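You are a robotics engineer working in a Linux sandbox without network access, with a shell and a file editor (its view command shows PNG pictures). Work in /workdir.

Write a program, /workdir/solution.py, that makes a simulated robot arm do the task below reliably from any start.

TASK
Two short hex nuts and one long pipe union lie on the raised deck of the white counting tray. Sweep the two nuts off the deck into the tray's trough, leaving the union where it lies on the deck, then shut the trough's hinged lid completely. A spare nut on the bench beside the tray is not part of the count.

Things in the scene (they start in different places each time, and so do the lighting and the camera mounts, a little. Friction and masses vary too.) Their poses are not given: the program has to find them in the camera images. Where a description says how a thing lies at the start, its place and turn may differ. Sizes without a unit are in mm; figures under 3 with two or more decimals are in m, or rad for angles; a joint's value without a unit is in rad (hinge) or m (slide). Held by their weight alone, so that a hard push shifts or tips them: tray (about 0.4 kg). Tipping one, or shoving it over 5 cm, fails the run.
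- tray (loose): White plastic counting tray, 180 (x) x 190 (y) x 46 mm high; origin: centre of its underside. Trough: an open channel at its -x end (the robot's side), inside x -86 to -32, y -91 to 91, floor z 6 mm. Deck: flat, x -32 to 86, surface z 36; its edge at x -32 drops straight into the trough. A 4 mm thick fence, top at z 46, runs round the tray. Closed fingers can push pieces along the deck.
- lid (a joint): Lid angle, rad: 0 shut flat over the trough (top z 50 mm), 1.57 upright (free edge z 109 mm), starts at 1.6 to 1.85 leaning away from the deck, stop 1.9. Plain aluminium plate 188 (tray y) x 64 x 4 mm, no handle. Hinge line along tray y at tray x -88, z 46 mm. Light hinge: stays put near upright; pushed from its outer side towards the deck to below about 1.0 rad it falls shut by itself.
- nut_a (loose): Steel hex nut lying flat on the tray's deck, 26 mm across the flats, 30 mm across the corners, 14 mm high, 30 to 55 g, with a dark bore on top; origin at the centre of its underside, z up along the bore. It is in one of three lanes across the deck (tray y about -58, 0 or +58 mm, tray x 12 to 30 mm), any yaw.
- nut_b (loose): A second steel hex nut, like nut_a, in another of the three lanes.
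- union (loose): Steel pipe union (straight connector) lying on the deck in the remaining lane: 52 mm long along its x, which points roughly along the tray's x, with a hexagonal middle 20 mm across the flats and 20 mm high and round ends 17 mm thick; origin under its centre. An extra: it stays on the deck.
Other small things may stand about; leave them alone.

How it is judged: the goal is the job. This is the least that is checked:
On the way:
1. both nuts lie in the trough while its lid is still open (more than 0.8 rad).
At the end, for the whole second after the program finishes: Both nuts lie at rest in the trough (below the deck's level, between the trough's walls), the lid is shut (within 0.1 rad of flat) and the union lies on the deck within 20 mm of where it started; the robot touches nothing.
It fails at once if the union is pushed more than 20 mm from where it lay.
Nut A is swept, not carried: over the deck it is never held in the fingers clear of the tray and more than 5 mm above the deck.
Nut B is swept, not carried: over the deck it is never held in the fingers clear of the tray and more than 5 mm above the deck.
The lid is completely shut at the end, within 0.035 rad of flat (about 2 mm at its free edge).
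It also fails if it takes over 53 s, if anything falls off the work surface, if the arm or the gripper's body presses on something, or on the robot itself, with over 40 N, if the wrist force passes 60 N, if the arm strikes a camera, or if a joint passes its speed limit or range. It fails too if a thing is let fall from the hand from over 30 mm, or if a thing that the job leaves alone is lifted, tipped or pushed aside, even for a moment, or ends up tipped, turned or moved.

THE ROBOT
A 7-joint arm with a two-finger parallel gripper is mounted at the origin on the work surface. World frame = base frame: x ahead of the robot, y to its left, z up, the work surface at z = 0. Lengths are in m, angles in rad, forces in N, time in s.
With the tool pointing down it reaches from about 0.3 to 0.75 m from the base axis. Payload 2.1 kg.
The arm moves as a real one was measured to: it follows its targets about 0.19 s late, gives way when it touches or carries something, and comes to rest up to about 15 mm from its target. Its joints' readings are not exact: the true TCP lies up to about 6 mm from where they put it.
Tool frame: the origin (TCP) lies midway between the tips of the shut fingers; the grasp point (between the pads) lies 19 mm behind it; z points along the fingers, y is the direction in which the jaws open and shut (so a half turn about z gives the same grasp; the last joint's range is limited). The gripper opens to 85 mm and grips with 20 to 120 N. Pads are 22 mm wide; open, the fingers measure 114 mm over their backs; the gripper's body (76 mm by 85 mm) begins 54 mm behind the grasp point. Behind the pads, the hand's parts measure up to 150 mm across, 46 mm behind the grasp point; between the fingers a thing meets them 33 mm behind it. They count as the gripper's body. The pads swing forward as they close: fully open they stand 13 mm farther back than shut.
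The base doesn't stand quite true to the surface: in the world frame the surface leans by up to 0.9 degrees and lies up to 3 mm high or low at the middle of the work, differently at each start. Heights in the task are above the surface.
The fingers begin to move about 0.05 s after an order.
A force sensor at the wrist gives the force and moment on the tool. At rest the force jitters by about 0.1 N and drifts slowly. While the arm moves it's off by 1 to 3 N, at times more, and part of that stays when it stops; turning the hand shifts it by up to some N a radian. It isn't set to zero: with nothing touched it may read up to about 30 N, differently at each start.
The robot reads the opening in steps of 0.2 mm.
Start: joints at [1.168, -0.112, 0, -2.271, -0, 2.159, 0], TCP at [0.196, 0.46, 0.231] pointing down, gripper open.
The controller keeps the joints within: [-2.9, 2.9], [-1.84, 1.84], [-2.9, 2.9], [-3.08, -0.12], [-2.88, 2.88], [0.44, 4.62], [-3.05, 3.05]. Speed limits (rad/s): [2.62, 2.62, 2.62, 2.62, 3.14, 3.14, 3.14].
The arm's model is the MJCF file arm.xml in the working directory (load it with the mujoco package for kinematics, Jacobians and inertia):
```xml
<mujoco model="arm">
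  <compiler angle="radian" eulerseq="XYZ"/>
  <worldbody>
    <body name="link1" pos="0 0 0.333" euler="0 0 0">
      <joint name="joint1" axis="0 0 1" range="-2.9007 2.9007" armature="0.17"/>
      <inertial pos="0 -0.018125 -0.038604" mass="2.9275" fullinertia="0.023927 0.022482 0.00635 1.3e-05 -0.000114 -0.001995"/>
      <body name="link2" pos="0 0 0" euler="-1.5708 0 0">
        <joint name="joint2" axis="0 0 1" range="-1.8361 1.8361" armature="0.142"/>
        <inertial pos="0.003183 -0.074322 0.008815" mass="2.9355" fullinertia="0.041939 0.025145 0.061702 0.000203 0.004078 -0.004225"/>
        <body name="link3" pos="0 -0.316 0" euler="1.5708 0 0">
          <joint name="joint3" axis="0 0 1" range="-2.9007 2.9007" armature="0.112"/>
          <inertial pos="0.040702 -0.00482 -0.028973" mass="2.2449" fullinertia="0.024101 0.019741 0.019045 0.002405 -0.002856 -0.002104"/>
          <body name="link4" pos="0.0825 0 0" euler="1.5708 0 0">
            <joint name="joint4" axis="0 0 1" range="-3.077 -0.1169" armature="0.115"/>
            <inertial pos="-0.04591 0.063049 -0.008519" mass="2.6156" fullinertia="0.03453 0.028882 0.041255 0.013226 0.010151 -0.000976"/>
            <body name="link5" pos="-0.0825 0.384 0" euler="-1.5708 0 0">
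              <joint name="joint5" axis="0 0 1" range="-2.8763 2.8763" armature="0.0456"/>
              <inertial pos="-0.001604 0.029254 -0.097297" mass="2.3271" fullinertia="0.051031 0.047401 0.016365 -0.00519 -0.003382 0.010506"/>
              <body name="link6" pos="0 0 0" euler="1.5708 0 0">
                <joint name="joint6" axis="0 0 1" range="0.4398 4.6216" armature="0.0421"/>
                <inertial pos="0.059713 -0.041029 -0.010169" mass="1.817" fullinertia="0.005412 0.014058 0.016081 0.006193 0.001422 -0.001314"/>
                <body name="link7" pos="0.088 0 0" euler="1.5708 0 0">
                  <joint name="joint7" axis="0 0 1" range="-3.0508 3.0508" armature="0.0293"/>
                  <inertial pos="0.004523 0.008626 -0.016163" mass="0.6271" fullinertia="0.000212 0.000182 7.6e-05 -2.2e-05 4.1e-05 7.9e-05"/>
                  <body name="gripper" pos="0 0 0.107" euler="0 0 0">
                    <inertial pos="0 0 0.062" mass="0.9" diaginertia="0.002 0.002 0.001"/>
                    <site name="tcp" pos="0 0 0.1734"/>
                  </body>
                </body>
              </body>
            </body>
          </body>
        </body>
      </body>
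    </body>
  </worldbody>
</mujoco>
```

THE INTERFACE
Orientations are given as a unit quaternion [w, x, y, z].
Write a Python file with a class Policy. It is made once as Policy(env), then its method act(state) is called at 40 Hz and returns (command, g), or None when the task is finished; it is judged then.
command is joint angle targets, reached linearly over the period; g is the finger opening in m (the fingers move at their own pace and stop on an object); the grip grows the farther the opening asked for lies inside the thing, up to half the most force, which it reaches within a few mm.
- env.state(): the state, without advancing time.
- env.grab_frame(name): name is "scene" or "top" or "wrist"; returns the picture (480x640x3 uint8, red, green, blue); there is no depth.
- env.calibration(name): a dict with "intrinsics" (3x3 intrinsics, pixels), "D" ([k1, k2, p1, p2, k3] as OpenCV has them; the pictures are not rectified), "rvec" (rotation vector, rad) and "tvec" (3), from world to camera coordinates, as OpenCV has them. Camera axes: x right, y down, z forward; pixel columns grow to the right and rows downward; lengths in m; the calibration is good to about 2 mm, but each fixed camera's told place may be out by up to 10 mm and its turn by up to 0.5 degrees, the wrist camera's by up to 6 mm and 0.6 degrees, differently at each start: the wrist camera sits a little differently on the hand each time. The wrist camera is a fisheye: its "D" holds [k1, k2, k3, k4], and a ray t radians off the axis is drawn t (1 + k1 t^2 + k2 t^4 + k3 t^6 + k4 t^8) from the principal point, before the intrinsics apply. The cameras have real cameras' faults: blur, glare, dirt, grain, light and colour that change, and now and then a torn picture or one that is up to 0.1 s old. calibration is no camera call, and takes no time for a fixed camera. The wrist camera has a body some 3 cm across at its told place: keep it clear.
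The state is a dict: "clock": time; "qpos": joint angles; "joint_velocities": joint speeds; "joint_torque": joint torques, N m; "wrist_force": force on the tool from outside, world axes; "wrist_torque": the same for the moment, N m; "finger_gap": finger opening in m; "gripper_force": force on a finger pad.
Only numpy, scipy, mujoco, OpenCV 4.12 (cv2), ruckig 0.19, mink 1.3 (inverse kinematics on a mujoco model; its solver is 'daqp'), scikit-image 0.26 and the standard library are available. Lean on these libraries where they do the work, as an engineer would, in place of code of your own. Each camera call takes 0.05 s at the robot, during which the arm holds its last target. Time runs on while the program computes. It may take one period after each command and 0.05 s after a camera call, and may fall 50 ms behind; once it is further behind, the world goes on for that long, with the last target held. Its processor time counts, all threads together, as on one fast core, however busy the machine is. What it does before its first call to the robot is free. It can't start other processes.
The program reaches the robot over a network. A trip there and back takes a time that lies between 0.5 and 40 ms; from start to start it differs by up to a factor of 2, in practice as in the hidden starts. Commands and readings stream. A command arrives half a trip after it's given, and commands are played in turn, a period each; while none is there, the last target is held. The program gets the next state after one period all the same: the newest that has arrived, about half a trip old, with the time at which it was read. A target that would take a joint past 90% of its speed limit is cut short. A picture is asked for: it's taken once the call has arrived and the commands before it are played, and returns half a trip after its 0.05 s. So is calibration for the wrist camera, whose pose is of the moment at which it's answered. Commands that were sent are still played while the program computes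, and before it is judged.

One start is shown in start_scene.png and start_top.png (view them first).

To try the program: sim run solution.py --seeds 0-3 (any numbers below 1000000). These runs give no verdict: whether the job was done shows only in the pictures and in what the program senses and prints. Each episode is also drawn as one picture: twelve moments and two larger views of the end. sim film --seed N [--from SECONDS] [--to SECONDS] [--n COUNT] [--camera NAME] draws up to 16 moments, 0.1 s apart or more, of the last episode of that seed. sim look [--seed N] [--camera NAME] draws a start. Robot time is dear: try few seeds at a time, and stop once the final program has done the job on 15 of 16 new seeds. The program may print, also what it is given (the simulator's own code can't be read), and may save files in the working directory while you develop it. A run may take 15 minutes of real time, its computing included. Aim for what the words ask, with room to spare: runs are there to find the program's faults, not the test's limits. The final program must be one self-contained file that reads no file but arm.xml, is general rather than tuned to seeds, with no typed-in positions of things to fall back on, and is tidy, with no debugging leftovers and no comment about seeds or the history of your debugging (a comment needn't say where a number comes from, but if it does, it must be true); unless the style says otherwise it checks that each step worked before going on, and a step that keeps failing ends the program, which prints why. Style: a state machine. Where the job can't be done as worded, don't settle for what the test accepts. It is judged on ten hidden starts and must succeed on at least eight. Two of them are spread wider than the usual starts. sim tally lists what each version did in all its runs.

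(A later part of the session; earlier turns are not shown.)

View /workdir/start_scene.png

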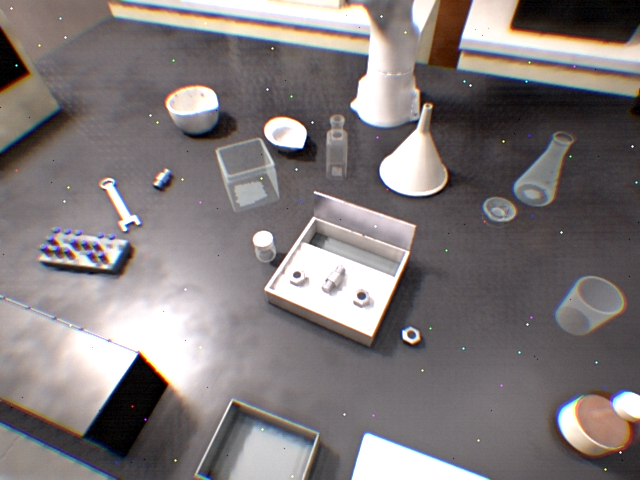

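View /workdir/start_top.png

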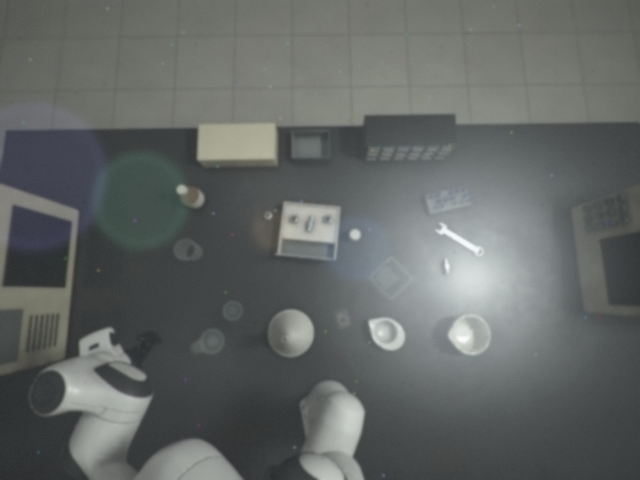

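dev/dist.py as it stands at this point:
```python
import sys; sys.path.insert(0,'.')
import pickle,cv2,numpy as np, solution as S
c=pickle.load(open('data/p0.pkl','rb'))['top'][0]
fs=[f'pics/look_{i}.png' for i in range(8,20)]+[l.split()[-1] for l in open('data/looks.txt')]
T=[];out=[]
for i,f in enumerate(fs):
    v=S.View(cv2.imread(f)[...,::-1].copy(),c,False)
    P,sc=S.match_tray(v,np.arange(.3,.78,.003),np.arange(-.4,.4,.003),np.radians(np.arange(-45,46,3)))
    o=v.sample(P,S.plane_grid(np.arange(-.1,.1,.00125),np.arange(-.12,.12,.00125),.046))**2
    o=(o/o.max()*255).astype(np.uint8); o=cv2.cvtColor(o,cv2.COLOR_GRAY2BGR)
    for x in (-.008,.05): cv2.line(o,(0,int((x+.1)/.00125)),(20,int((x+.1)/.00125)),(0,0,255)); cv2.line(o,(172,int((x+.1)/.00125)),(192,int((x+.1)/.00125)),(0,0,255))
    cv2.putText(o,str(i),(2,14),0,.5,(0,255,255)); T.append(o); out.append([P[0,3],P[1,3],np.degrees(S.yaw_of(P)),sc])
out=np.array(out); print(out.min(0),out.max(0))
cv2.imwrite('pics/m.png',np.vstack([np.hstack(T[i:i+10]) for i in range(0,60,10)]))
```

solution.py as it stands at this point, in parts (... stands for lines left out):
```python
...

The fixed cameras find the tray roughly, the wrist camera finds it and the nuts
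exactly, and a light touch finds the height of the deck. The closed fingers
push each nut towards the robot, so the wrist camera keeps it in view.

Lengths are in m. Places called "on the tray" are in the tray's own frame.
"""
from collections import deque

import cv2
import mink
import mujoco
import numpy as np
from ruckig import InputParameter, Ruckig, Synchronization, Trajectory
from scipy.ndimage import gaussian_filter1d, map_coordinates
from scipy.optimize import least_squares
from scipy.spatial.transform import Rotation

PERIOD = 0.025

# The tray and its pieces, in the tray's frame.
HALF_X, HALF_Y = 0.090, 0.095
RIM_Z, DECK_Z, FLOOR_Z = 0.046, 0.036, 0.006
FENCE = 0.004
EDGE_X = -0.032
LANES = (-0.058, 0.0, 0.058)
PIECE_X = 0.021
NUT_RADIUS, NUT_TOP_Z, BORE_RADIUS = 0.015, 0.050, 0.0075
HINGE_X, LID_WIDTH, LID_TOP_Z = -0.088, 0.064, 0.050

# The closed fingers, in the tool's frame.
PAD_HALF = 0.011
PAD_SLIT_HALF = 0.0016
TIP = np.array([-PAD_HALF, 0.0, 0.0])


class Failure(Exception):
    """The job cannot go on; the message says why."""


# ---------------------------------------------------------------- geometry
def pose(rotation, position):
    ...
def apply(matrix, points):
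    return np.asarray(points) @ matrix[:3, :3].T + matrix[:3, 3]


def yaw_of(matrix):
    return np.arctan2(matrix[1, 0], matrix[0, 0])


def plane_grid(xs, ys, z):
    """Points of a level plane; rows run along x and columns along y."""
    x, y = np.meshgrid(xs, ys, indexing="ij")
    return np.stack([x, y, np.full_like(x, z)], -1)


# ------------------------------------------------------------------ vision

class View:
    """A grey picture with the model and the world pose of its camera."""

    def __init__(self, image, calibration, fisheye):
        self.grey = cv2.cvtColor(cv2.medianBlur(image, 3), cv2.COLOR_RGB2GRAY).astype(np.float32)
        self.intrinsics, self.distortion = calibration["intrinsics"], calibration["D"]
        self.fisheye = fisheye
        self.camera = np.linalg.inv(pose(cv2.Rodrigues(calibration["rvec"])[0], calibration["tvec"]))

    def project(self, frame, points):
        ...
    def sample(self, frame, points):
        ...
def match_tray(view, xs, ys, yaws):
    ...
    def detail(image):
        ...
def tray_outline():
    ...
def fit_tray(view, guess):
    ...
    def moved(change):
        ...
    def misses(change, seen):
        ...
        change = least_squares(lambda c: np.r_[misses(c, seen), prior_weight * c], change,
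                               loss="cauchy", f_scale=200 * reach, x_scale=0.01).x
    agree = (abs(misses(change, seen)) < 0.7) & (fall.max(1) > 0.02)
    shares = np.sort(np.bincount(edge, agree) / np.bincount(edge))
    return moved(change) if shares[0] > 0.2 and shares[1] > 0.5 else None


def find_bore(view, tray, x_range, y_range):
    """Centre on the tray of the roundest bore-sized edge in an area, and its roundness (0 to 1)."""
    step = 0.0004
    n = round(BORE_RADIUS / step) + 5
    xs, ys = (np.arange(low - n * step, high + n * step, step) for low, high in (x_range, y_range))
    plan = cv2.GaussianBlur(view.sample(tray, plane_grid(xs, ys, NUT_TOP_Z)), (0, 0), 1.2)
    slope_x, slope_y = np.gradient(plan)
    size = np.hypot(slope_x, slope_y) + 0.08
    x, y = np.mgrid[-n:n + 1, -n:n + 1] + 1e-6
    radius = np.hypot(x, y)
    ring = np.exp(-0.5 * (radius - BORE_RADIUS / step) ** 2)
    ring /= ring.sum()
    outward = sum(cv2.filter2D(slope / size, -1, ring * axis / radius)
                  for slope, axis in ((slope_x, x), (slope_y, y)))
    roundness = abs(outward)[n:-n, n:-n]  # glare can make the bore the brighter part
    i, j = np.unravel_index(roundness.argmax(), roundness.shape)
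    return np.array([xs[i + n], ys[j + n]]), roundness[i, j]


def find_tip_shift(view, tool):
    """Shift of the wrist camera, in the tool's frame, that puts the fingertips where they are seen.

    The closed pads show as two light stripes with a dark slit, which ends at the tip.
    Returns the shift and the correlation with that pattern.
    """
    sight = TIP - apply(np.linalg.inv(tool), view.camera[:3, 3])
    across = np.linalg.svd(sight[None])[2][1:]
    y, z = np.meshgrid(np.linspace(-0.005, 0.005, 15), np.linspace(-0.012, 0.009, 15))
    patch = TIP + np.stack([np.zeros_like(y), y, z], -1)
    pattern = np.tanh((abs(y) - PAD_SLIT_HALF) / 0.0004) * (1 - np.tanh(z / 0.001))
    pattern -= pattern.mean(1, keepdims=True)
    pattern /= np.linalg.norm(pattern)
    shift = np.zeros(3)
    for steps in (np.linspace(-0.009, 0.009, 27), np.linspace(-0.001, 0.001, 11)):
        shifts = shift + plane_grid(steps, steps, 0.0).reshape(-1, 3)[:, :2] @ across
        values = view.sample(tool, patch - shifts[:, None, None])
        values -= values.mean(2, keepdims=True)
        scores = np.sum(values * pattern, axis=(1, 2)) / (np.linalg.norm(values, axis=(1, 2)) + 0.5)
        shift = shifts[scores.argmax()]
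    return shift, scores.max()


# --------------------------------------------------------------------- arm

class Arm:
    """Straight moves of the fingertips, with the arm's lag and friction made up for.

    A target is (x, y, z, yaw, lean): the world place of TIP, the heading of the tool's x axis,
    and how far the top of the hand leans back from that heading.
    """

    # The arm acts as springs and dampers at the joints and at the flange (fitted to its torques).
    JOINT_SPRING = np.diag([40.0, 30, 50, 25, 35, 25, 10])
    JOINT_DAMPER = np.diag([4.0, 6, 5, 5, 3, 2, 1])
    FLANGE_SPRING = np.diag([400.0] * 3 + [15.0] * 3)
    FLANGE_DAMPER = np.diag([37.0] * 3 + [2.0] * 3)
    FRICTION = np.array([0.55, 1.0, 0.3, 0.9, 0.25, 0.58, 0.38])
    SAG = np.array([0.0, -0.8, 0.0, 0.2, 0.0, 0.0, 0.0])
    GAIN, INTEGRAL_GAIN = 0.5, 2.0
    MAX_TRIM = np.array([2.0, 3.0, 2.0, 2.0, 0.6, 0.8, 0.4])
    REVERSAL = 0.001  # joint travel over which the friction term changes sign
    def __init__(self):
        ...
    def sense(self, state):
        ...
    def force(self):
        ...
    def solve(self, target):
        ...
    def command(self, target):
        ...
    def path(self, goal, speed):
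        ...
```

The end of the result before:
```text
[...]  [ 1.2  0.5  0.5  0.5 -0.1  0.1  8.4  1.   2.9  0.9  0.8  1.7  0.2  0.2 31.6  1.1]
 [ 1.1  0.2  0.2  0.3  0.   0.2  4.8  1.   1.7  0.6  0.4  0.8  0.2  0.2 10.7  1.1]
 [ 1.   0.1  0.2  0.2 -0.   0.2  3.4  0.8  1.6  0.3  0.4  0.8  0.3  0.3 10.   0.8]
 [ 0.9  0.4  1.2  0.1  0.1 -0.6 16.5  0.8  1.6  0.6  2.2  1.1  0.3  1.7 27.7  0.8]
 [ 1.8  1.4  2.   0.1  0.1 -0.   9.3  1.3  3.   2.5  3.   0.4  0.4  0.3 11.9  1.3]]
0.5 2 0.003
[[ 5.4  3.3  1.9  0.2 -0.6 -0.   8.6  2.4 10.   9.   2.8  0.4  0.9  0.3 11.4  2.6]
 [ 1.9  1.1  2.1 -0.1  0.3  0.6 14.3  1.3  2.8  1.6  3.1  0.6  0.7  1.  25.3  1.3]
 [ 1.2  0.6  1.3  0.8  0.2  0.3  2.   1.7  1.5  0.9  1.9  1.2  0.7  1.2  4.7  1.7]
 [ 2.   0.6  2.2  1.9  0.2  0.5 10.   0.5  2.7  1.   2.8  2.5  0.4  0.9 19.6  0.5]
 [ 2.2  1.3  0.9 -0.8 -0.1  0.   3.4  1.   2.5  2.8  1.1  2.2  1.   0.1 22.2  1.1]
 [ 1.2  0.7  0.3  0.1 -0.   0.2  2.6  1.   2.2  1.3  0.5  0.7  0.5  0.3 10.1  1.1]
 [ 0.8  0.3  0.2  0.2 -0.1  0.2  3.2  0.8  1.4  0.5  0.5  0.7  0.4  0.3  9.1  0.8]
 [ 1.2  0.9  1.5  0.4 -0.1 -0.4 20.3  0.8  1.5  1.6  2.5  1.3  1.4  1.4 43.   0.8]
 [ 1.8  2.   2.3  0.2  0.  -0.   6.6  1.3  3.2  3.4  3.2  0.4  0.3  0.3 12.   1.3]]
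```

```bash
cd /workdir; python - <<'E'
s=open('solution.py').read()
s=s.replace("REVERSAL = 0.001 ","REVERSAL = 0.0005 ")
s=s.replace('''    def __init__(self, image, calibration, fisheye):
''','''    def __init__(self, image, calibration, camera, fisheye=False):
''').replace('''        self.fisheye = fisheye
        self.camera = np.linalg.inv(pose(cv2.Rodrigues(calibration["rvec"])[0], calibration["tvec"]))
''','''        self.camera, self.fisheye = camera, fisheye
''')
s=s.replace('''def plane_grid(''','''def camera_pose(calibration):
    return np.linalg.inv(pose(cv2.Rodrigues(calibration["rvec"])[0], calibration["tvec"]))


def plane_grid(''')
s=s.replace('''TIP = np.array([-PAD_HALF, 0.0, 0.0])
''','''TIP = np.array([-PAD_HALF, 0.0, 0.0])  # middle of the fingertips' edge on the camera's side

# Places of TIP on the tray, and how it moves.
VIEWPOINTS = ((0.051, 0.017, 0.165), (0.075, -0.020, 0.185), (0.055, 0.055, 0.180))
HOVER_Z, PUSH_Z = 0.062, 0.042
LEAN = np.radians(15)  # lifts the pads' heel over the fence
STROKE = 0.025
SWEEP_END_X = EDGE_X + 0.004
LID_PUSH_Z, LID_CLEAR_Z = 0.092, 0.130
LID_BEHIND_X, LID_TIPPED_X, LID_PRESS_X = -0.146, -0.066, -0.052
TRAVEL_SPEED, PUSH_SPEED, TOUCH_SPEED = 0.30, 0.05, 0.025
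TOUCH_FORCE, CRASH_FORCE = 3.0, 18.0

MIN_ROUNDNESS = 0.72
MIN_TROUGH_CHANGE = 0.0
TRIES = 3
DEADLINE = 50.0
''')
s=s.replace('''def find_bore(''','''def find_bores(''')
a=s.index('def find_bores('); b=s.index('def find_tip_shift')
s=s[:a]+'''def find_nuts(view, tray, x_range, y_range):
    """Places on the tray of the nuts in an area, found by their round bores, the roundest first."""
    step = 0.0004
    n = round(BORE_RADIUS / step) + 5
    xs, ys = (np.arange(low - n * step, high + n * step, step) for low, high in (x_range, y_range))
    plan = cv2.GaussianBlur(view.sample(tray, plane_grid(xs, ys, NUT_TOP_Z)), (0, 0), 1.2)
    slope_x, slope_y = np.gradient(plan)
    size = np.hypot(slope_x, slope_y) + 0.08
    x, y = np.mgrid[-n:n + 1, -n:n + 1] + 1e-6
    radius = np.hypot(x, y)
    ring = np.exp(-0.5 * (radius - BORE_RADIUS / step) ** 2)
    ring /= ring.sum()
    outward = sum(cv2.filter2D(slope / size, -1, ring * axis / radius)
                  for slope, axis in ((slope_x, x), (slope_y, y)))
    roundness = abs(outward)  # glare can make the bore the brighter part
    peaks = peak_local_max(roundness, min_distance=round(NUT_RADIUS / step), threshold_abs=MIN_ROUNDNESS,
                           exclude_border=n)
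    return [np.array([xs[i], ys[j]]) for i, j in peaks]


def busyness(view, tray, grid):
    """How much edge there is at each point of a grid on the tray, from 0 to 1."""
    slope = gaussian_gradient_magnitude(view.sample(tray, grid), 1.0)
    return slope ** 2 / (slope ** 2 + 0.2 ** 2)


def find_union(view, tray, nuts):
    """Place on the tray of the union: the busiest union-sized patch of the deck that is not a nut."""
    step = 0.0005
    grid = plane_grid(np.arange(-0.024, 0.076, step), np.arange(-0.080, 0.080, step), NUT_TOP_Z)
    busy = busyness(view, tray, grid)
    for nut in nuts:
        busy[np.linalg.norm(grid[..., :2] - nut, axis=-1) < NUT_RADIUS + 0.005] = 0.0
    patches = uniform_filter(busy, np.round(np.array(UNION_SIZE) / step).astype(int), mode="constant")
    return grid[np.unravel_index(patches.argmax(), patches.shape)][:2]


def survey_trough(view, tray):
    """Places along the trough, and how busy the busiest nut-sized patch is at each."""
    step = 0.0005
    ys = np.arange(-0.080, 0.080, step)
    busy = busyness(view, tray, plane_grid(np.arange(-0.076, -0.036, step), ys, TROUGH_NUT_Z))
    return ys, uniform_filter(busy, round(0.024 / step), mode="constant").max(0)


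'''+s[b:]
s=s.replace("from scipy.ndimage import gaussian_filter1d, map_coordinates","from scipy.ndimage import gaussian_filter1d, gaussian_gradient_magnitude, map_coordinates, uniform_filter")
s=s.replace("import Rotation\n","import Rotation\nfrom skimage.feature import peak_local_max\n")
s=s.replace("RIM_Z, DECK_Z, FLOOR_Z = 0.046, 0.036, 0.006","RIM_Z, DECK_Z, TROUGH_NUT_Z = 0.046, 0.036, 0.022")
s=s.replace("HINGE_X, LID_WIDTH, LID_TOP_Z = -0.088, 0.064, 0.050","UNION_SIZE = (0.052, 0.022)\nHINGE_X, LID_TOP_Z, LID_SHUT_ANGLE = -0.088, 0.050, 0.035")
s=s.replace("from collections import deque","from collections import Counter, deque")
s+='''

# ---------------------------------------------------------------- the push

def push_height(x):
    """Height of TIP at tray x that keeps the sloping underside of the fingertips off the fence."""
    return max(PUSH_Z, RIM_Z + 0.002 - (HALF_X - FENCE - x) * np.tan(LEAN))


def standoff(z):
    """Distance along x from a nut's centre to TIP, at height z, when the pads meet one of its corners."""
    return NUT_RADIUS + (NUT_TOP_Z - z) * np.tan(LEAN)


def choose_line(nut_y, others):
    """Tray y to steer a nut to: near its own, but well clear of the other pieces' y."""
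    ys = np.linspace(-0.068, 0.068, 137)
    crowding = sum(np.maximum(0.0, 0.044 - abs(ys - other)) ** 2 for other in others)
    return ys[np.argmin((ys - nut_y) ** 2 + 10 * crowding)]


# ------------------------------------------------------- the state machine

class Policy:
    """Each state is a generator that yields joint targets and returns the next state.

    find_tray -> survey -> touch_deck -> place -> push -> survey ... -> tip_lid -> press_lid -> finish
    """

    def __init__(self, env):
        self.env = env
        self.arm = Arm()
        self.arm.sense(env.state())
        self.lens = env.calibration("wrist")
        self.mount = np.linalg.inv(self.arm.tool) @ camera_pose(self.lens)
        self.mount_checked = False
        self.setbacks = Counter()
        self.tray = None  # pose in the world
        self.sight = None  # world direction from the camera to TIP when the tray was last fitted
        self.union = None
        self.empty_trough = None
        self.nuts = []  # places of the nuts on the deck, the one being swept first
        self.dropped = []  # tray y of the nuts seen in the trough
        self.pushed_off = None  # tray y where a nut was pushed off, until it is seen in the trough
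        self.commands = self.run()

    def act(self, state):
        self.arm.sense(state)
        joints = next(self.commands, None)
        return None if joints is None else (joints, 0.0)

    def run(self):
        state = self.find_tray
        try:
            while state is not None:
                state = yield from state()
        except Failure as failure:
            self.report(f"stopping: {failure}")
            for target in self.arm.path(self.arm.target + [0, 0, 0.05, 0, 0], TRAVEL_SPEED):
                yield self.arm.command(target)

    def report(self, message):
        print(f"{self.arm.state['clock']:5.1f} s  {message}")

    def retry(self, state, reason):
        """Return the state to try again from, unless the same thing keeps going wrong."""
        self.setbacks[reason] += 1
        if self.setbacks[reason] >= TRIES:
            raise Failure(reason)
        self.report(f"trying again: {reason}")
        return state

    # Motion and sensing, in the tray's frame.

    def goal(self, place, lean):
        return np.r_[apply(self.tray, place), yaw_of(self.tray), lean]

    def tip(self):
        return apply(np.linalg.inv(self.tray), self.arm.tip)

    def step(self, target):
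        if self.arm.state["clock"] > DEADLINE:
            raise Failure("out of time")
        yield self.arm.command(target)

    def move(self, place, lean, speed=TRAVEL_SPEED):
        unloaded = self.arm.force()
        for target in self.arm.path(self.goal(place, lean), speed):
            yield from self.step(target)
            if np.linalg.norm(self.arm.force() - unloaded) > CRASH_FORCE:
                raise Failure("the hand ran into something")

    def hold(self, seconds):
        for _ in range(round(seconds / PERIOD)):
            yield from self.step(self.arm.target)

    def lower(self, place, lean):
        """Go down slowly to a place. Returns the tray z of a contact on the way, or None."""
        unloaded, trim = self.arm.force()[2], self.arm.trim
        targets = self.arm.path(self.goal(place, lean), TOUCH_SPEED)
        for target in targets + targets[-1:] * 6:
            yield from self.step(target)
            if self.arm.force()[2] - unloaded > TOUCH_FORCE:
                yield from self.hold(0.15)
                if self.arm.force()[2] - unloaded > TOUCH_FORCE:
                    self.arm.trim = trim
                    return self.tip()[2]
        return None

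    def rise(self, z, lean):
        yield from self.move([*self.tip()[:2], z], lean)

    def look(self):
        """A wrist picture from the hand at rest."""
        yield from self.hold(0.3)
        image = self.env.grab_frame("wrist")
        self.arm.sense(self.env.state())
        return View(image, self.lens, self.arm.tool @ self.mount, fisheye=True)

    def spot_nut(self, expected):
        """The place of the nut seen near where one is expected, or None."""
        view = yield from self.look()
        seen = find_nuts(view, self.tray, *((c - 0.014, c + 0.014) for c in expected))
        return seen[0] if seen else None

    # States.

    def find_tray(self):
        yield from self.hold(PERIOD)
        for name in ("top", "scene"):
            calibration = self.env.calibration(name)
            view = View(self.env.grab_frame(name), calibration, camera_pose(calibration))
            self.tray, score = match_tray(view, np.arange(0.30, 0.78, 0.003), np.arange(-0.42, 0.42, 0.003),
                                          np.radians(np.arange(-60, 61, 3)))
            if score > 0.52:
                return self.survey
        return self.retry(self.find_tray, "the fixed cameras do not show the tray")

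    def survey(self):
        """Look over the whole tray, from other sides if need be, and choose what to do next."""
        for viewpoint in VIEWPOINTS:
            yield from self.move(viewpoint, 0.0)
            view = yield from self.look()
            doubt = self.check_mount(view) or self.locate_tray(view) or self.count_pieces(view)
            if doubt is None:
                self.report(f"{len(self.dropped)} in the trough, {len(self.nuts)} on the deck")
                return self.touch_deck if self.nuts else self.tip_lid
            self.report(f"looking again: {doubt}")
        return self.retry(self.survey, doubt)

    def check_mount(self, view):
        """Correct the wrist camera's told place by where it sees the fingertips."""
        if not self.mount_checked:
            shift, score = find_tip_shift(view, self.arm.tool)
            if score < 0.85:
                return "the fingertips cannot be made out"
            self.mount[:3, 3] += shift
            self.mount_checked = True
            view.camera = self.arm.tool @ self.mount
        return None

    def locate_tray(self, view):
        near = np.arange(-0.044, 0.045, 0.002)
        guess, _ = match_tray(view, self.tray[0, 3] + near, self.tray[1, 3] + near,
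                              yaw_of(self.tray) + np.radians(np.arange(-8, 9, 2)))
        tray = fit_tray(view, guess)
        if tray is None:
            return "the tray's edges cannot be made out"
        self.tray, self.sight = tray, self.arm.tip - view.camera[:3, 3]
        return None

    def count_pieces(self, view):
        """Account for both nuts and the union."""
        nuts = find_nuts(view, self.tray, (EDGE_X, HALF_X - 0.015), (0.015 - HALF_Y, HALF_Y - 0.015))
        ys, trough = survey_trough(view, self.tray)
        dropped = list(self.dropped)
        if self.pushed_off is not None and len(nuts) + len(dropped) < 2:
            change = np.where(abs(ys - self.pushed_off) < 0.025, trough - self.empty_trough, 0.0)
            self.report(f"trough change {change.max():.2f}")
            if change.max() < MIN_TROUGH_CHANGE:
                return "the swept nut is not to be seen in the trough"
            dropped.append(ys[change.argmax()])
        if len(nuts) + len(dropped) != 2:
            return f"{len(nuts)} nuts seen on the deck with {len(dropped)} in the trough"
        union = find_union(view, self.tray, nuts)
        if self.union is None:
            self.union, self.empty_trough = union, trough
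        elif np.linalg.norm(union - self.union) > 0.020:
            return "the union is not where it lay"
        self.nuts, self.dropped, self.pushed_off = sorted(nuts, key=lambda nut: nut[0]), dropped, None
        return None

    def touch_deck(self):
        """Feel the deck's height beside the nut: behind it if the fingers fit there, else before it."""
        nut_x, y = self.nuts[0]
        x = nut_x + standoff(DECK_Z) + 0.006
        if x + 2 * PAD_HALF > HALF_X - FENCE - 0.004:
            x = nut_x - NUT_RADIUS - 2 * PAD_HALF - 0.007
        yield from self.move([x, y, HOVER_Z], LEAN)
        yield from self.hold(0.25)
        height = yield from self.lower([x, y, DECK_Z - 0.020], LEAN)
        if height is None or abs(height - DECK_Z) > 0.011:
            yield from self.rise(HOVER_Z + 0.015, LEAN)
            return self.retry(self.survey, "the deck is not at the height where it was seen")

        # Seeing the fingertips leaves the camera's place open along that line of sight.
        sight = TIP - self.mount[:3, 3]
        share = (height - DECK_Z) / self.sight[2]
        self.mount[:3, 3] += share * sight
        self.tray[:3, 3] += share * self.sight
        self.report(f"deck felt {1e3 * (height - DECK_Z):+.1f} mm from where it was seen")
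        return self.place

    def place(self):
        """Bring the fingertips to pushing height just behind the nut."""
        def behind(nut):
            x = nut[0] + standoff(push_height(nut[0] + standoff(PUSH_Z))) + 0.0035
            return [x, nut[1], push_height(x)]

        if self.tip()[0] > self.nuts[0][0]:
            yield from self.move(behind(self.nuts[0]), LEAN, PUSH_SPEED)
            return self.push
        yield from self.rise(HOVER_Z, LEAN)
        yield from self.move([*behind(self.nuts[0])[:2], HOVER_Z - 0.004], LEAN)
        seen = yield from self.spot_nut(self.nuts[0])
        if seen is not None:
            self.nuts[0] = seen
        if (yield from self.lower(behind(self.nuts[0]), LEAN)) is not None:
            yield from self.rise(HOVER_Z + 0.015, LEAN)
            return self.retry(self.survey, "the fingertips do not get down behind the nut")
        return self.push

    def push(self):
        """Push the nut off the deck in short strokes, each aimed anew."""
        nut = self.nuts[0]
        line = choose_line(nut[1], [self.union[1], *self.dropped, *(other[1] for other in self.nuts[1:])])
        x = np.inf
        while x > SWEEP_END_X:
            seen = yield from self.spot_nut(nut)
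            nut = nut if seen is None else seen
            ahead, aside = self.tip()[:2] - nut
            self.report(f"nut {nut * 1e3} seen {seen is not None} ahead {ahead * 1e3:.1f} aside {aside * 1e3:.1f} z {self.tip()[2] * 1e3:.1f}")
            if ahead < 0.008 or abs(aside) > 0.011:
                yield from self.rise(HOVER_Z + 0.015, LEAN)
                return self.retry(self.survey, "the nut slipped off the fingers")
            nut = nut + [-STROKE, np.clip(line - nut[1], -0.2 * STROKE, 0.2 * STROKE)]
            x = nut[0] + standoff(PUSH_Z) if nut[0] > EDGE_X + 0.010 else SWEEP_END_X
            yield from self.move([x, nut[1], push_height(x)], LEAN, PUSH_SPEED)
        yield from self.hold(0.15)
        yield from self.move([x + 0.010, nut[1], HOVER_Z + 0.010], LEAN)
        self.pushed_off = nut[1]
        self.setbacks["sweeps"] += 1
        if self.setbacks["sweeps"] > 2 + TRIES:
            raise Failure("the sweeps leave a nut on the deck")
        return self.survey

    def tip_lid(self):
        """Reach over the lid and push it from behind until it falls."""
        yield from self.move([LID_BEHIND_X, 0.0, LID_CLEAR_Z], 0.0)
        yield from self.hold(0.25)
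        if (yield from self.lower([LID_BEHIND_X, 0.0, LID_PUSH_Z], 0.0)) is not None:
            yield from self.rise(LID_CLEAR_Z, 0.0)
            return self.retry(self.tip_lid, "the fingertips do not get down behind the lid")
        yield from self.move([LID_TIPPED_X, 0.0, LID_PUSH_Z], 0.0, PUSH_SPEED)
        yield from self.hold(0.3)
        return self.press_lid

    def press_lid(self):
        """Press the lid home; the height at which it stops tells whether it is flat."""
        yield from self.move([LID_PRESS_X, 0.0, LID_TOP_Z + 0.015], 0.0)
        yield from self.hold(0.25)
        height = yield from self.lower([LID_PRESS_X, 0.0, LID_TOP_Z - 0.015], 0.0)
        yield from self.rise(LID_CLEAR_Z, 0.0)
        lever = LID_PRESS_X + 2 * PAD_HALF - HINGE_X
        if height is None or not -0.005 < height - LID_TOP_Z < LID_SHUT_ANGLE * lever:
            return self.retry(self.tip_lid, "the lid is not felt to lie flat")
        self.report(f"lid felt {1e3 * (height - LID_TOP_Z):+.1f} mm from flat")
        return self.finish

    def finish(self):
        yield from self.hold(0.3)
        self.report("done: both nuts are in the trough and the lid is shut")
        return None
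'''
open('solution.py','w').write(s)
E
cat > dev/wrap.py <<'E'

import pickle as _pk
_P=Policy
class Policy(_P):
    def __init__(s,env):
        s._log=[]; s._shots=[]; s._name='data/r_%d.pkl'%int(abs(env.calibration('top')['tvec'][0])*1e5); print(s._name)
        np.set_printoptions(precision=1,suppress=True)
        class E:
            state=staticmethod(env.state); calibration=staticmethod(env.calibration)
            def grab_frame(_,n):
                im=env.grab_frame(n); s._shots.append(dict(cam=n,im=im,st=env.state(),mount=s.mount.copy(),tray=None if s.tray is None else s.tray.copy(),target=s.arm.target.copy(),c=s.lens if n=='wrist' else env.calibration(n))); return im
        super().__init__(E())
    def count_pieces(s,view):
        r=super().count_pieces(view); print('   tray',s.tray[:3,3]*1e3,Rotation.from_matrix(s.tray[:3,:3]).as_euler('xyz',degrees=True),'nuts',np.array(s.nuts).ravel()*1e3,'union',None if s.union is None else s.union*1e3); return r
    def finish(s):
        yield from s.move(VIEWPOINTS[0],0.0); yield from s.look()
        return (yield from super().finish())
    def act(s,st):
        r=super().act(st)
        if r is None: _pk.dump(dict(log=s._log,shots=s._shots),open(s._name,'wb'))
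        else: s._log.append((st,r[0],s.arm.target.copy(),s.arm.tip.copy(),None if s.tray is None else s.tray.copy()))
        return r
E
cat solution.py dev/wrap.py > dev/dbg.py; sim run dev/dbg.py --seeds 4
```

```text
seed 4: ran (39.94 s, 1.86 s of it while the program computed)
  peaks (forces smoothed over 0.04 s; joint_speed as a share of its limit): {'wrist_N': 11.96, 'joint_speed': 0.36}
  printed:
    data/r_4753.pkl
       tray [533.5 108.5   2. ] [ -0.9  -0.4 -17.2] nuts [ 33.6 -56.8  50.8  52.4] union [30.  7.]
      3.0 s  0 in the trough, 2 on the deck
      6.7 s  deck felt +0.9 mm from where it was seen
      7.7 s  nut [ 33.2 -51.2] seen True ahead 22.0 aside -6.4 z 42.0
      8.9 s  nut [  9.  -50.6] seen True ahead 16.0 aside -4.5 z 41.8
     10.1 s  nut [-14.4 -51.6] seen True ahead 15.8 aside -3.5 z 42.1
     13.6 s  trough change 0.38
       tray [534.2 108.9   3.4] [ -1.   -0.4 -16.6] nuts [50.4 52.4] union [30.  7.]
     13.6 s  1 in the trough, 1 on the deck
     17.4 s  deck felt +1.5 mm from where it was seen
     20.9 s  nut [49.2 57.2] seen True ahead 19.8 aside 0.8 z 43.5
     22.1 s  nut [25.4 59.4] seen True ahead 16.1 aside -1.7 z 41.9
     23.2 s  nut [ 2.  58.6] seen True ahead 15.9 aside -1.5 z 42.0
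     27.1 s  trough change 0.28
       tray [534.5 108.7   5.1] [ -0.9  -0.4 -17. ] nuts [] union [30.  7.]
     27.1 s  2 in the trough, 0 on the deck
     36.7 s  lid felt +0.8 mm from flat
     38.6 s  done: both nuts are in the trough and the lid is shut
seed 4 drawn, picture: /workdir/pics/film_7_4.png
1 run
```

```bash
cd /workdir; cat > dev/sh.py <<'E'
import sys; sys.path.insert(0,'.')
import pickle,cv2,numpy as np, solution as S
D=pickle.load(open(f'data/r_{sys.argv[1]}.pkl','rb')); a=S.Arm(); ims=[]
for s in D['shots']:
    if s['cam']!='wrist': continue
    a.sense(s['st']); v=S.View(s['im'],s['c'],a.tool@s['mount'],True); im=(255*(s['im'][...,::-1]/255.)**.7).astype(np.uint8).copy()
    for p in v.project(s['tray'],S.tray_outline()[0]): cv2.circle(im,tuple(int(round(x)) for x in p),1,(0,0,255),-1)
    p=v.project(a.tool,S.TIP[None])[0]; cv2.circle(im,tuple(int(round(x)) for x in p),2,(0,255,0),-1)
    cv2.putText(im,'%.1f v=%.3f'%(s['st']['clock'],abs(s['st']['joint_velocities']).max()),(5,470),0,.7,(0,255,255),2); ims.append(im[:,:])
while len(ims)%4: ims.append(ims[0]*0)
m=np.vstack([np.hstack(ims[i:i+4]) for i in range(0,len(ims),4)]); cv2.imwrite('pics/m.png',cv2.resize(m,None,fx=.78,fy=.78,interpolation=cv2.INTER_AREA))
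E
python dev/sh.py 4753
cat > dev/lg.py <<'E'
import sys; sys.path.insert(0,'.')
import pickle,numpy as np, solution as S
np.set_printoptions(precision=1,suppress=True,linewidth=200,formatter={'float':lambda x:'%6.1f'%x})
D=pickle.load(open(f'data/r_{sys.argv[1]}.pkl','rb')); L=D['log']; t0,t1,k=float(sys.argv[2]),float(sys.argv[3]),int(sys.argv[4])
f0=None
for i in range(4,len(L),k):
    st,c,tg,tip,T=L[i]
    if t0<=st['clock']<=t1 and T is not None:
        if f0 is None: f0=st['wrist_force']
        Ti=np.linalg.inv(T); print('%5.2f'%st['clock'],1e3*S.apply(Ti,tip),1e3*Ti[:3,:3]@(tip-L[i-4][2][:3]),Ti[:3,:3]@(st['wrist_force']-f0))
E
python dev/lg.py 4753 4 12.5 3
```

View /workdir/pics/m.png

View /workdir/pics/film_7_4.png

```text
 4.07 [  44.4   -2.6  132.3] [  -1.2    4.4    0.6] [   0.0    0.0    0.0]
 4.14 [  46.3  -11.2  121.2] [  -1.3    3.7    0.7] [   0.9   -1.9    0.5]
 4.22 [  48.4  -20.2  109.9] [  -1.3    3.0    1.0] [   2.2   -1.0    1.6]
 4.29 [  50.7  -28.9   98.8] [  -1.1    2.5    1.2] [   1.1   -1.3   -1.4]
 4.37 [  52.8  -36.8   88.3] [  -0.9    2.1    1.3] [   0.3   -0.6    0.1]
 4.44 [  54.6  -43.6   79.2] [  -0.8    1.8    1.2] [   1.5   -2.4    0.5]
 4.52 [  56.0  -48.7   72.1] [  -0.7    1.6    1.2] [   0.4   -0.6    0.7]
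 4.59 [  56.8  -52.2   67.4] [  -0.8    1.6    1.2] [   0.6   -0.7    0.6]
 4.67 [  57.3  -54.0   64.9] [  -0.8    1.8    1.4] [   1.0   -0.8    0.8]
 4.74 [  57.4  -54.5   64.1] [  -0.9    2.1    1.8] [   1.0   -1.0    1.5]
 4.82 [  57.6  -54.3   64.2] [  -0.8    2.5    2.2] [   1.2   -0.9    2.2]
 4.89 [  57.7  -54.3   64.2] [  -0.6    2.5    2.2] [   0.9   -0.6    1.9]
 4.97 [  57.7  -54.6   63.9] [  -0.6    2.2    1.9] [   0.5   -0.8    1.8]
 5.04 [  57.6  -55.1   63.2] [  -0.8    1.7    1.2] [   0.9   -0.6    1.4]
 5.12 [  57.4  -55.6   62.4] [  -0.9    1.2    0.4] [   0.9   -0.9    1.2]
 5.19 [  57.4  -56.0   61.9] [  -0.9    0.8    0.1] [   0.8   -0.8    1.5]
 5.27 [  57.4  -56.0   61.1] [  -1.0    0.8    0.2] [   1.3   -1.0    2.0]
 5.34 [  57.3  -56.0   59.6] [  -1.1    0.8    0.4] [   0.5   -1.3    1.6]
 5.42 [  57.2  -55.9   57.9] [  -1.2    0.9    0.6] [   0.5   -0.7    1.4]
 5.49 [  57.3  -55.8   56.5] [  -1.0    1.0    1.0] [   1.2   -0.8    1.5]
 5.57 [  57.6  -55.7   55.1] [  -0.7    1.1    1.6] [   1.0   -0.5    2.0]
 5.64 [  58.0  -55.8   53.6] [  -0.4    1.0    2.0] [   0.9   -0.2    1.9]
 5.72 [  58.1  -55.9   51.9] [  -0.2    0.9    2.1] [   1.2   -1.2    2.6]
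 5.79 [  58.1  -56.1   50.0] [  -0.2    0.7    2.1] [   0.8   -1.0    2.2]
 5.87 [  58.1  -56.2   47.9] [  -0.3    0.6    1.9] [   1.0   -1.4    1.5]
 5.94 [  58.0  -56.3   45.9] [  -0.4    0.5    1.7] [   0.7   -1.2    1.5]
 6.02 [  58.0  -56.3   43.9] [  -0.4    0.5    1.6] [   1.0   -1.0    2.0]
 6.09 [  58.0  -56.3   42.0] [  -0.3    0.5    1.6] [   1.0   -0.7    1.5]
 6.17 [  58.1  -56.3   40.2] [  -0.3    0.5    1.7] [   0.8   -0.9    1.0]
 6.24 [  58.2  -56.3   38.4] [  -0.2    0.5    1.8] [   0.7   -1.1    1.8]
 6.32 [  58.4  -56.3   36.8] [  -0.0    0.5    2.1] [  -3.3   -2.8   10.9]
 6.39 [  58.9  -56.1   37.0] [   0.5    0.7    4.1] [  -0.9   -1.6    5.8]
 6.47 [  59.0  -56.0   37.1] [   0.6    0.8    4.8] [  -0.1   -1.9    2.7]
 6.54 [  59.1  -55.9   36.9] [   0.8    0.9    4.6] [  -0.9   -1.8    6.9]
 6.62 [  59.2  -55.9   36.6] [   0.9    0.9    5.5] [  -4.6   -2.8   16.0]
 6.69 [  59.9  -55.6   37.0] [   1.6    1.2    6.5] [  -0.9   -1.8    5.1]
 6.77 [  60.2  -55.5   35.9] [   1.5    1.1    6.4] [  -1.3   -1.6    8.5]
 6.84 [  60.2  -55.5   35.9] [   1.5    1.2    6.3] [  -1.3   -1.5    8.4]
 6.92 [  60.2  -55.5   36.0] [   1.8    1.2    5.8] [  -0.5   -1.2    6.4]
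 6.99 [  59.8  -55.7   36.2] [   2.0    1.0    4.2] [   2.5   -0.6    2.6]
 7.07 [  58.5  -56.4   36.3] [   1.8    0.3    1.3] [   1.2   -1.5    2.2]
 7.14 [  56.5  -57.4   36.4] [   0.9   -0.6   -1.7] [   1.4   -1.1    1.2]
 7.22 [  54.8  -58.2   36.8] [   0.1   -1.4   -3.8] [   1.0   -1.4    1.5]
 7.29 [  54.1  -58.5   37.1] [  -0.2   -1.7   -4.7] [   1.1   -1.0    1.9]
 7.37 [  54.2  -58.5   37.3] [  -0.1   -1.7   -4.7] [   1.3   -0.8    1.6]
 7.44 [  54.5  -58.4   37.9] [   0.2   -1.6   -4.1] [   0.7   -1.0    1.2]
 7.52 [  54.9  -58.2   39.2] [   0.6   -1.4   -2.8] [   0.5   -1.4    1.5]
 7.59 [  55.1  -57.9   40.6] [   0.9   -1.1   -1.4] [   0.5   -1.4    2.0]
 7.73 [  55.1  -57.5   42.4] [   0.8   -0.7    0.4] [   1.0   -1.1    1.5]
 7.81 [  54.8  -57.4   42.4] [   0.6   -0.6    0.4] [   1.3   -0.9    1.2]
 7.88 [  53.9  -57.6   42.0] [   0.4   -0.8    0.0] [   2.5   -0.4    1.7]
 7.96 [  51.9  -57.7   41.4] [   0.5   -1.0   -0.6] [   0.8    0.1    1.7]
 8.03 [  48.5  -57.5   40.9] [   0.5   -0.9   -1.1] [   1.6   -0.4    2.1]
 8.11 [  44.6  -57.2   40.6] [   0.4   -0.6   -1.4] [   0.7   -1.4    1.2]
 8.18 [  40.7  -56.7   40.7] [   0.6   -0.2   -1.3] [   1.5   -1.9    1.4]
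 8.26 [  37.0  -56.2   40.9] [   0.7    0.2   -1.1] [   1.4   -0.3    2.1]
 8.33 [  33.2  -55.8   41.1] [   1.0    0.5   -0.9] [   0.5   -0.1    1.4]
 8.41 [  29.8  -55.5   41.3] [   1.1    0.8   -0.7] [  -0.3   -1.4    1.5]
 8.48 [  27.2  -55.2   41.4] [   0.9    1.0   -0.6] [  -0.2   -0.9    1.7]
 8.56 [  26.4  -55.1   41.6] [   1.0    1.1   -0.4] [   0.5   -1.0    1.3]
 8.63 [  26.4  -55.0   41.8] [   1.1    1.2   -0.2] [   1.0   -1.2    1.4]
 8.71 [  26.2  -55.0   41.9] [   0.9    1.2   -0.1] [   1.2   -1.0    1.6]
 8.78 [  25.8  -55.0   41.8] [   0.4    1.2   -0.2] [   1.2   -0.8    1.8]
 8.86 [  25.0  -55.1   41.8] [  -0.4    1.1   -0.2] [   1.0   -1.4    1.4]
 8.99 [  24.8  -55.2   41.9] [  -0.5    1.0   -0.1] [   1.0   -1.2    1.5]
 9.07 [  24.7  -55.2   42.0] [  -0.5    1.0    0.0] [   1.3   -1.2    1.7]
 9.14 [  24.2  -55.2   42.1] [  -0.0    0.9    0.1] [   2.0   -1.5    2.2]
 9.22 [  22.1  -55.3   42.0] [   0.5    0.8    0.0] [   1.7   -1.1    2.3]
 9.29 [  18.6  -55.2   41.9] [   0.8    0.8   -0.1] [   1.8   -1.0    1.8]
 9.37 [  14.9  -55.0   41.9] [   1.0    0.9   -0.1] [   1.3   -0.8    2.2]
 9.44 [  11.3  -54.9   42.0] [   1.4    0.9    0.0] [   1.4   -0.4    2.2]
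 9.52 [   7.7  -54.8   42.0] [   1.6    0.9    0.0] [   1.7   -1.2    1.9]
 9.59 [   4.6  -54.8   42.1] [   1.6    0.8    0.1] [   0.4   -1.5    2.3]
 9.67 [   3.0  -54.9   42.1] [   1.5    0.7    0.1] [   1.1   -0.9    2.1]
 9.74 [   2.7  -55.0   42.2] [   1.6    0.6    0.2] [   1.3   -1.2    1.8]
 9.82 [   2.7  -55.0   42.1] [   1.5    0.6    0.1] [   1.5   -1.2    1.8]
 9.89 [   2.3  -55.0   42.1] [   1.2    0.6    0.1] [   1.1   -1.5    2.0]
 9.97 [   1.9  -55.0   42.1] [   0.7    0.6    0.1] [   1.4   -1.5    1.9]
10.10 [   1.3  -55.1   42.2] [   0.1    0.5    0.2] [   1.0   -0.8    1.5]
10.18 [   1.1  -55.2   42.2] [  -0.0    0.4    0.2] [   1.1   -1.1    1.8]
10.25 [   0.7  -55.3   42.2] [   0.2    0.3    0.2] [   1.5   -0.6    1.6]
10.32 [  -0.8  -55.4   42.1] [   0.7    0.3    0.1] [   1.5   -1.2    1.1]
10.40 [  -3.8  -55.5   42.1] [   1.1    0.3    0.1] [   0.7   -0.5    1.7]
10.47 [  -7.5  -55.5   42.1] [   1.3    0.4    0.1] [   0.9   -1.4    1.6]
10.55 [ -11.2  -55.6   42.1] [   1.5    0.5    0.1] [   0.6   -1.1    1.9]
10.62 [ -14.8  -55.7   42.1] [   1.7    0.5    0.1] [   0.8   -1.6    1.8]
10.70 [ -18.5  -55.8   42.1] [   1.9    0.5    0.1] [   1.4   -1.3    1.7]
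10.78 [ -22.3  -56.0   42.0] [   1.8    0.4    0.0] [   1.0   -1.7    0.8]
10.85 [ -25.6  -56.3   41.8] [   1.2    0.3   -0.2] [   0.3   -0.8    1.5]
10.93 [ -27.1  -56.4   41.7] [   0.8    0.2   -0.3] [   0.4   -0.8    1.4]
11.00 [ -27.1  -56.4   41.8] [   0.9    0.2   -0.2] [   1.0   -0.6    1.7]
11.07 [ -26.9  -56.6   41.9] [   1.1    0.0   -0.1] [   0.9   -0.7    1.9]
11.15 [ -27.0  -56.6   42.0] [   1.0   -0.0    0.0] [   0.9   -0.9    1.8]
11.22 [ -27.3  -56.6   42.1] [   0.7   -0.0    0.1] [   0.6   -1.0    1.8]
11.30 [ -27.4  -56.4   42.5] [   0.4    0.2   -0.1] [   0.5   -1.0    1.3]
11.38 [ -26.9  -56.4   44.1] [   0.2    0.2   -0.5] [  -0.5   -0.7    1.1]
11.45 [ -25.7  -56.8   47.6] [   0.1   -0.2   -1.0] [   0.8    0.2    0.8]
11.53 [ -23.8  -57.4   52.6] [   0.2   -0.8   -1.2] [   0.8   -0.9   -0.1]
11.60 [ -21.4  -57.7   58.4] [   0.8   -1.1   -1.1] [   0.4   -0.9    0.7]
11.68 [ -19.0  -57.8   64.0] [   1.4   -1.2   -0.9] [   1.9   -0.9    1.4]
11.75 [ -17.3  -57.8   68.3] [   1.7   -1.2   -0.7] [   1.4   -0.3    1.8]
11.82 [ -16.8  -57.7   70.4] [   1.5   -1.1   -0.8] [   1.1   -0.9    2.3]
11.90 [ -17.1  -57.6   70.6] [   1.0   -1.0   -1.4] [   0.7   -1.5    1.6]
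11.97 [ -17.4  -57.5   70.4] [   0.6   -0.9   -1.6] [   1.3   -0.9    1.5]
12.05 [ -17.4  -57.4   70.5] [   0.5   -0.9   -1.6] [   0.8   -1.3    1.5]
12.12 [ -17.1  -57.1   71.2] [   0.3   -1.2   -1.6] [   0.5   -1.1    1.0]
12.20 [ -15.9  -56.1   73.1] [   0.1   -1.6   -1.6] [   0.3   -1.0    1.0]
12.28 [ -13.3  -53.7   76.5] [  -0.1   -2.1   -1.8] [   0.2   -0.4    1.1]
12.35 [  -9.2  -49.8   82.1] [  -0.1   -2.7   -1.9] [   1.4   -1.3    2.3]
12.43 [  -3.4  -44.5   89.8] [  -0.0   -3.4   -1.9] [  -0.4   -2.4    1.0]
12.50 [   3.7  -37.8   99.1] [   0.2   -4.1   -1.8] [  -0.2   -3.1    1.6]
```

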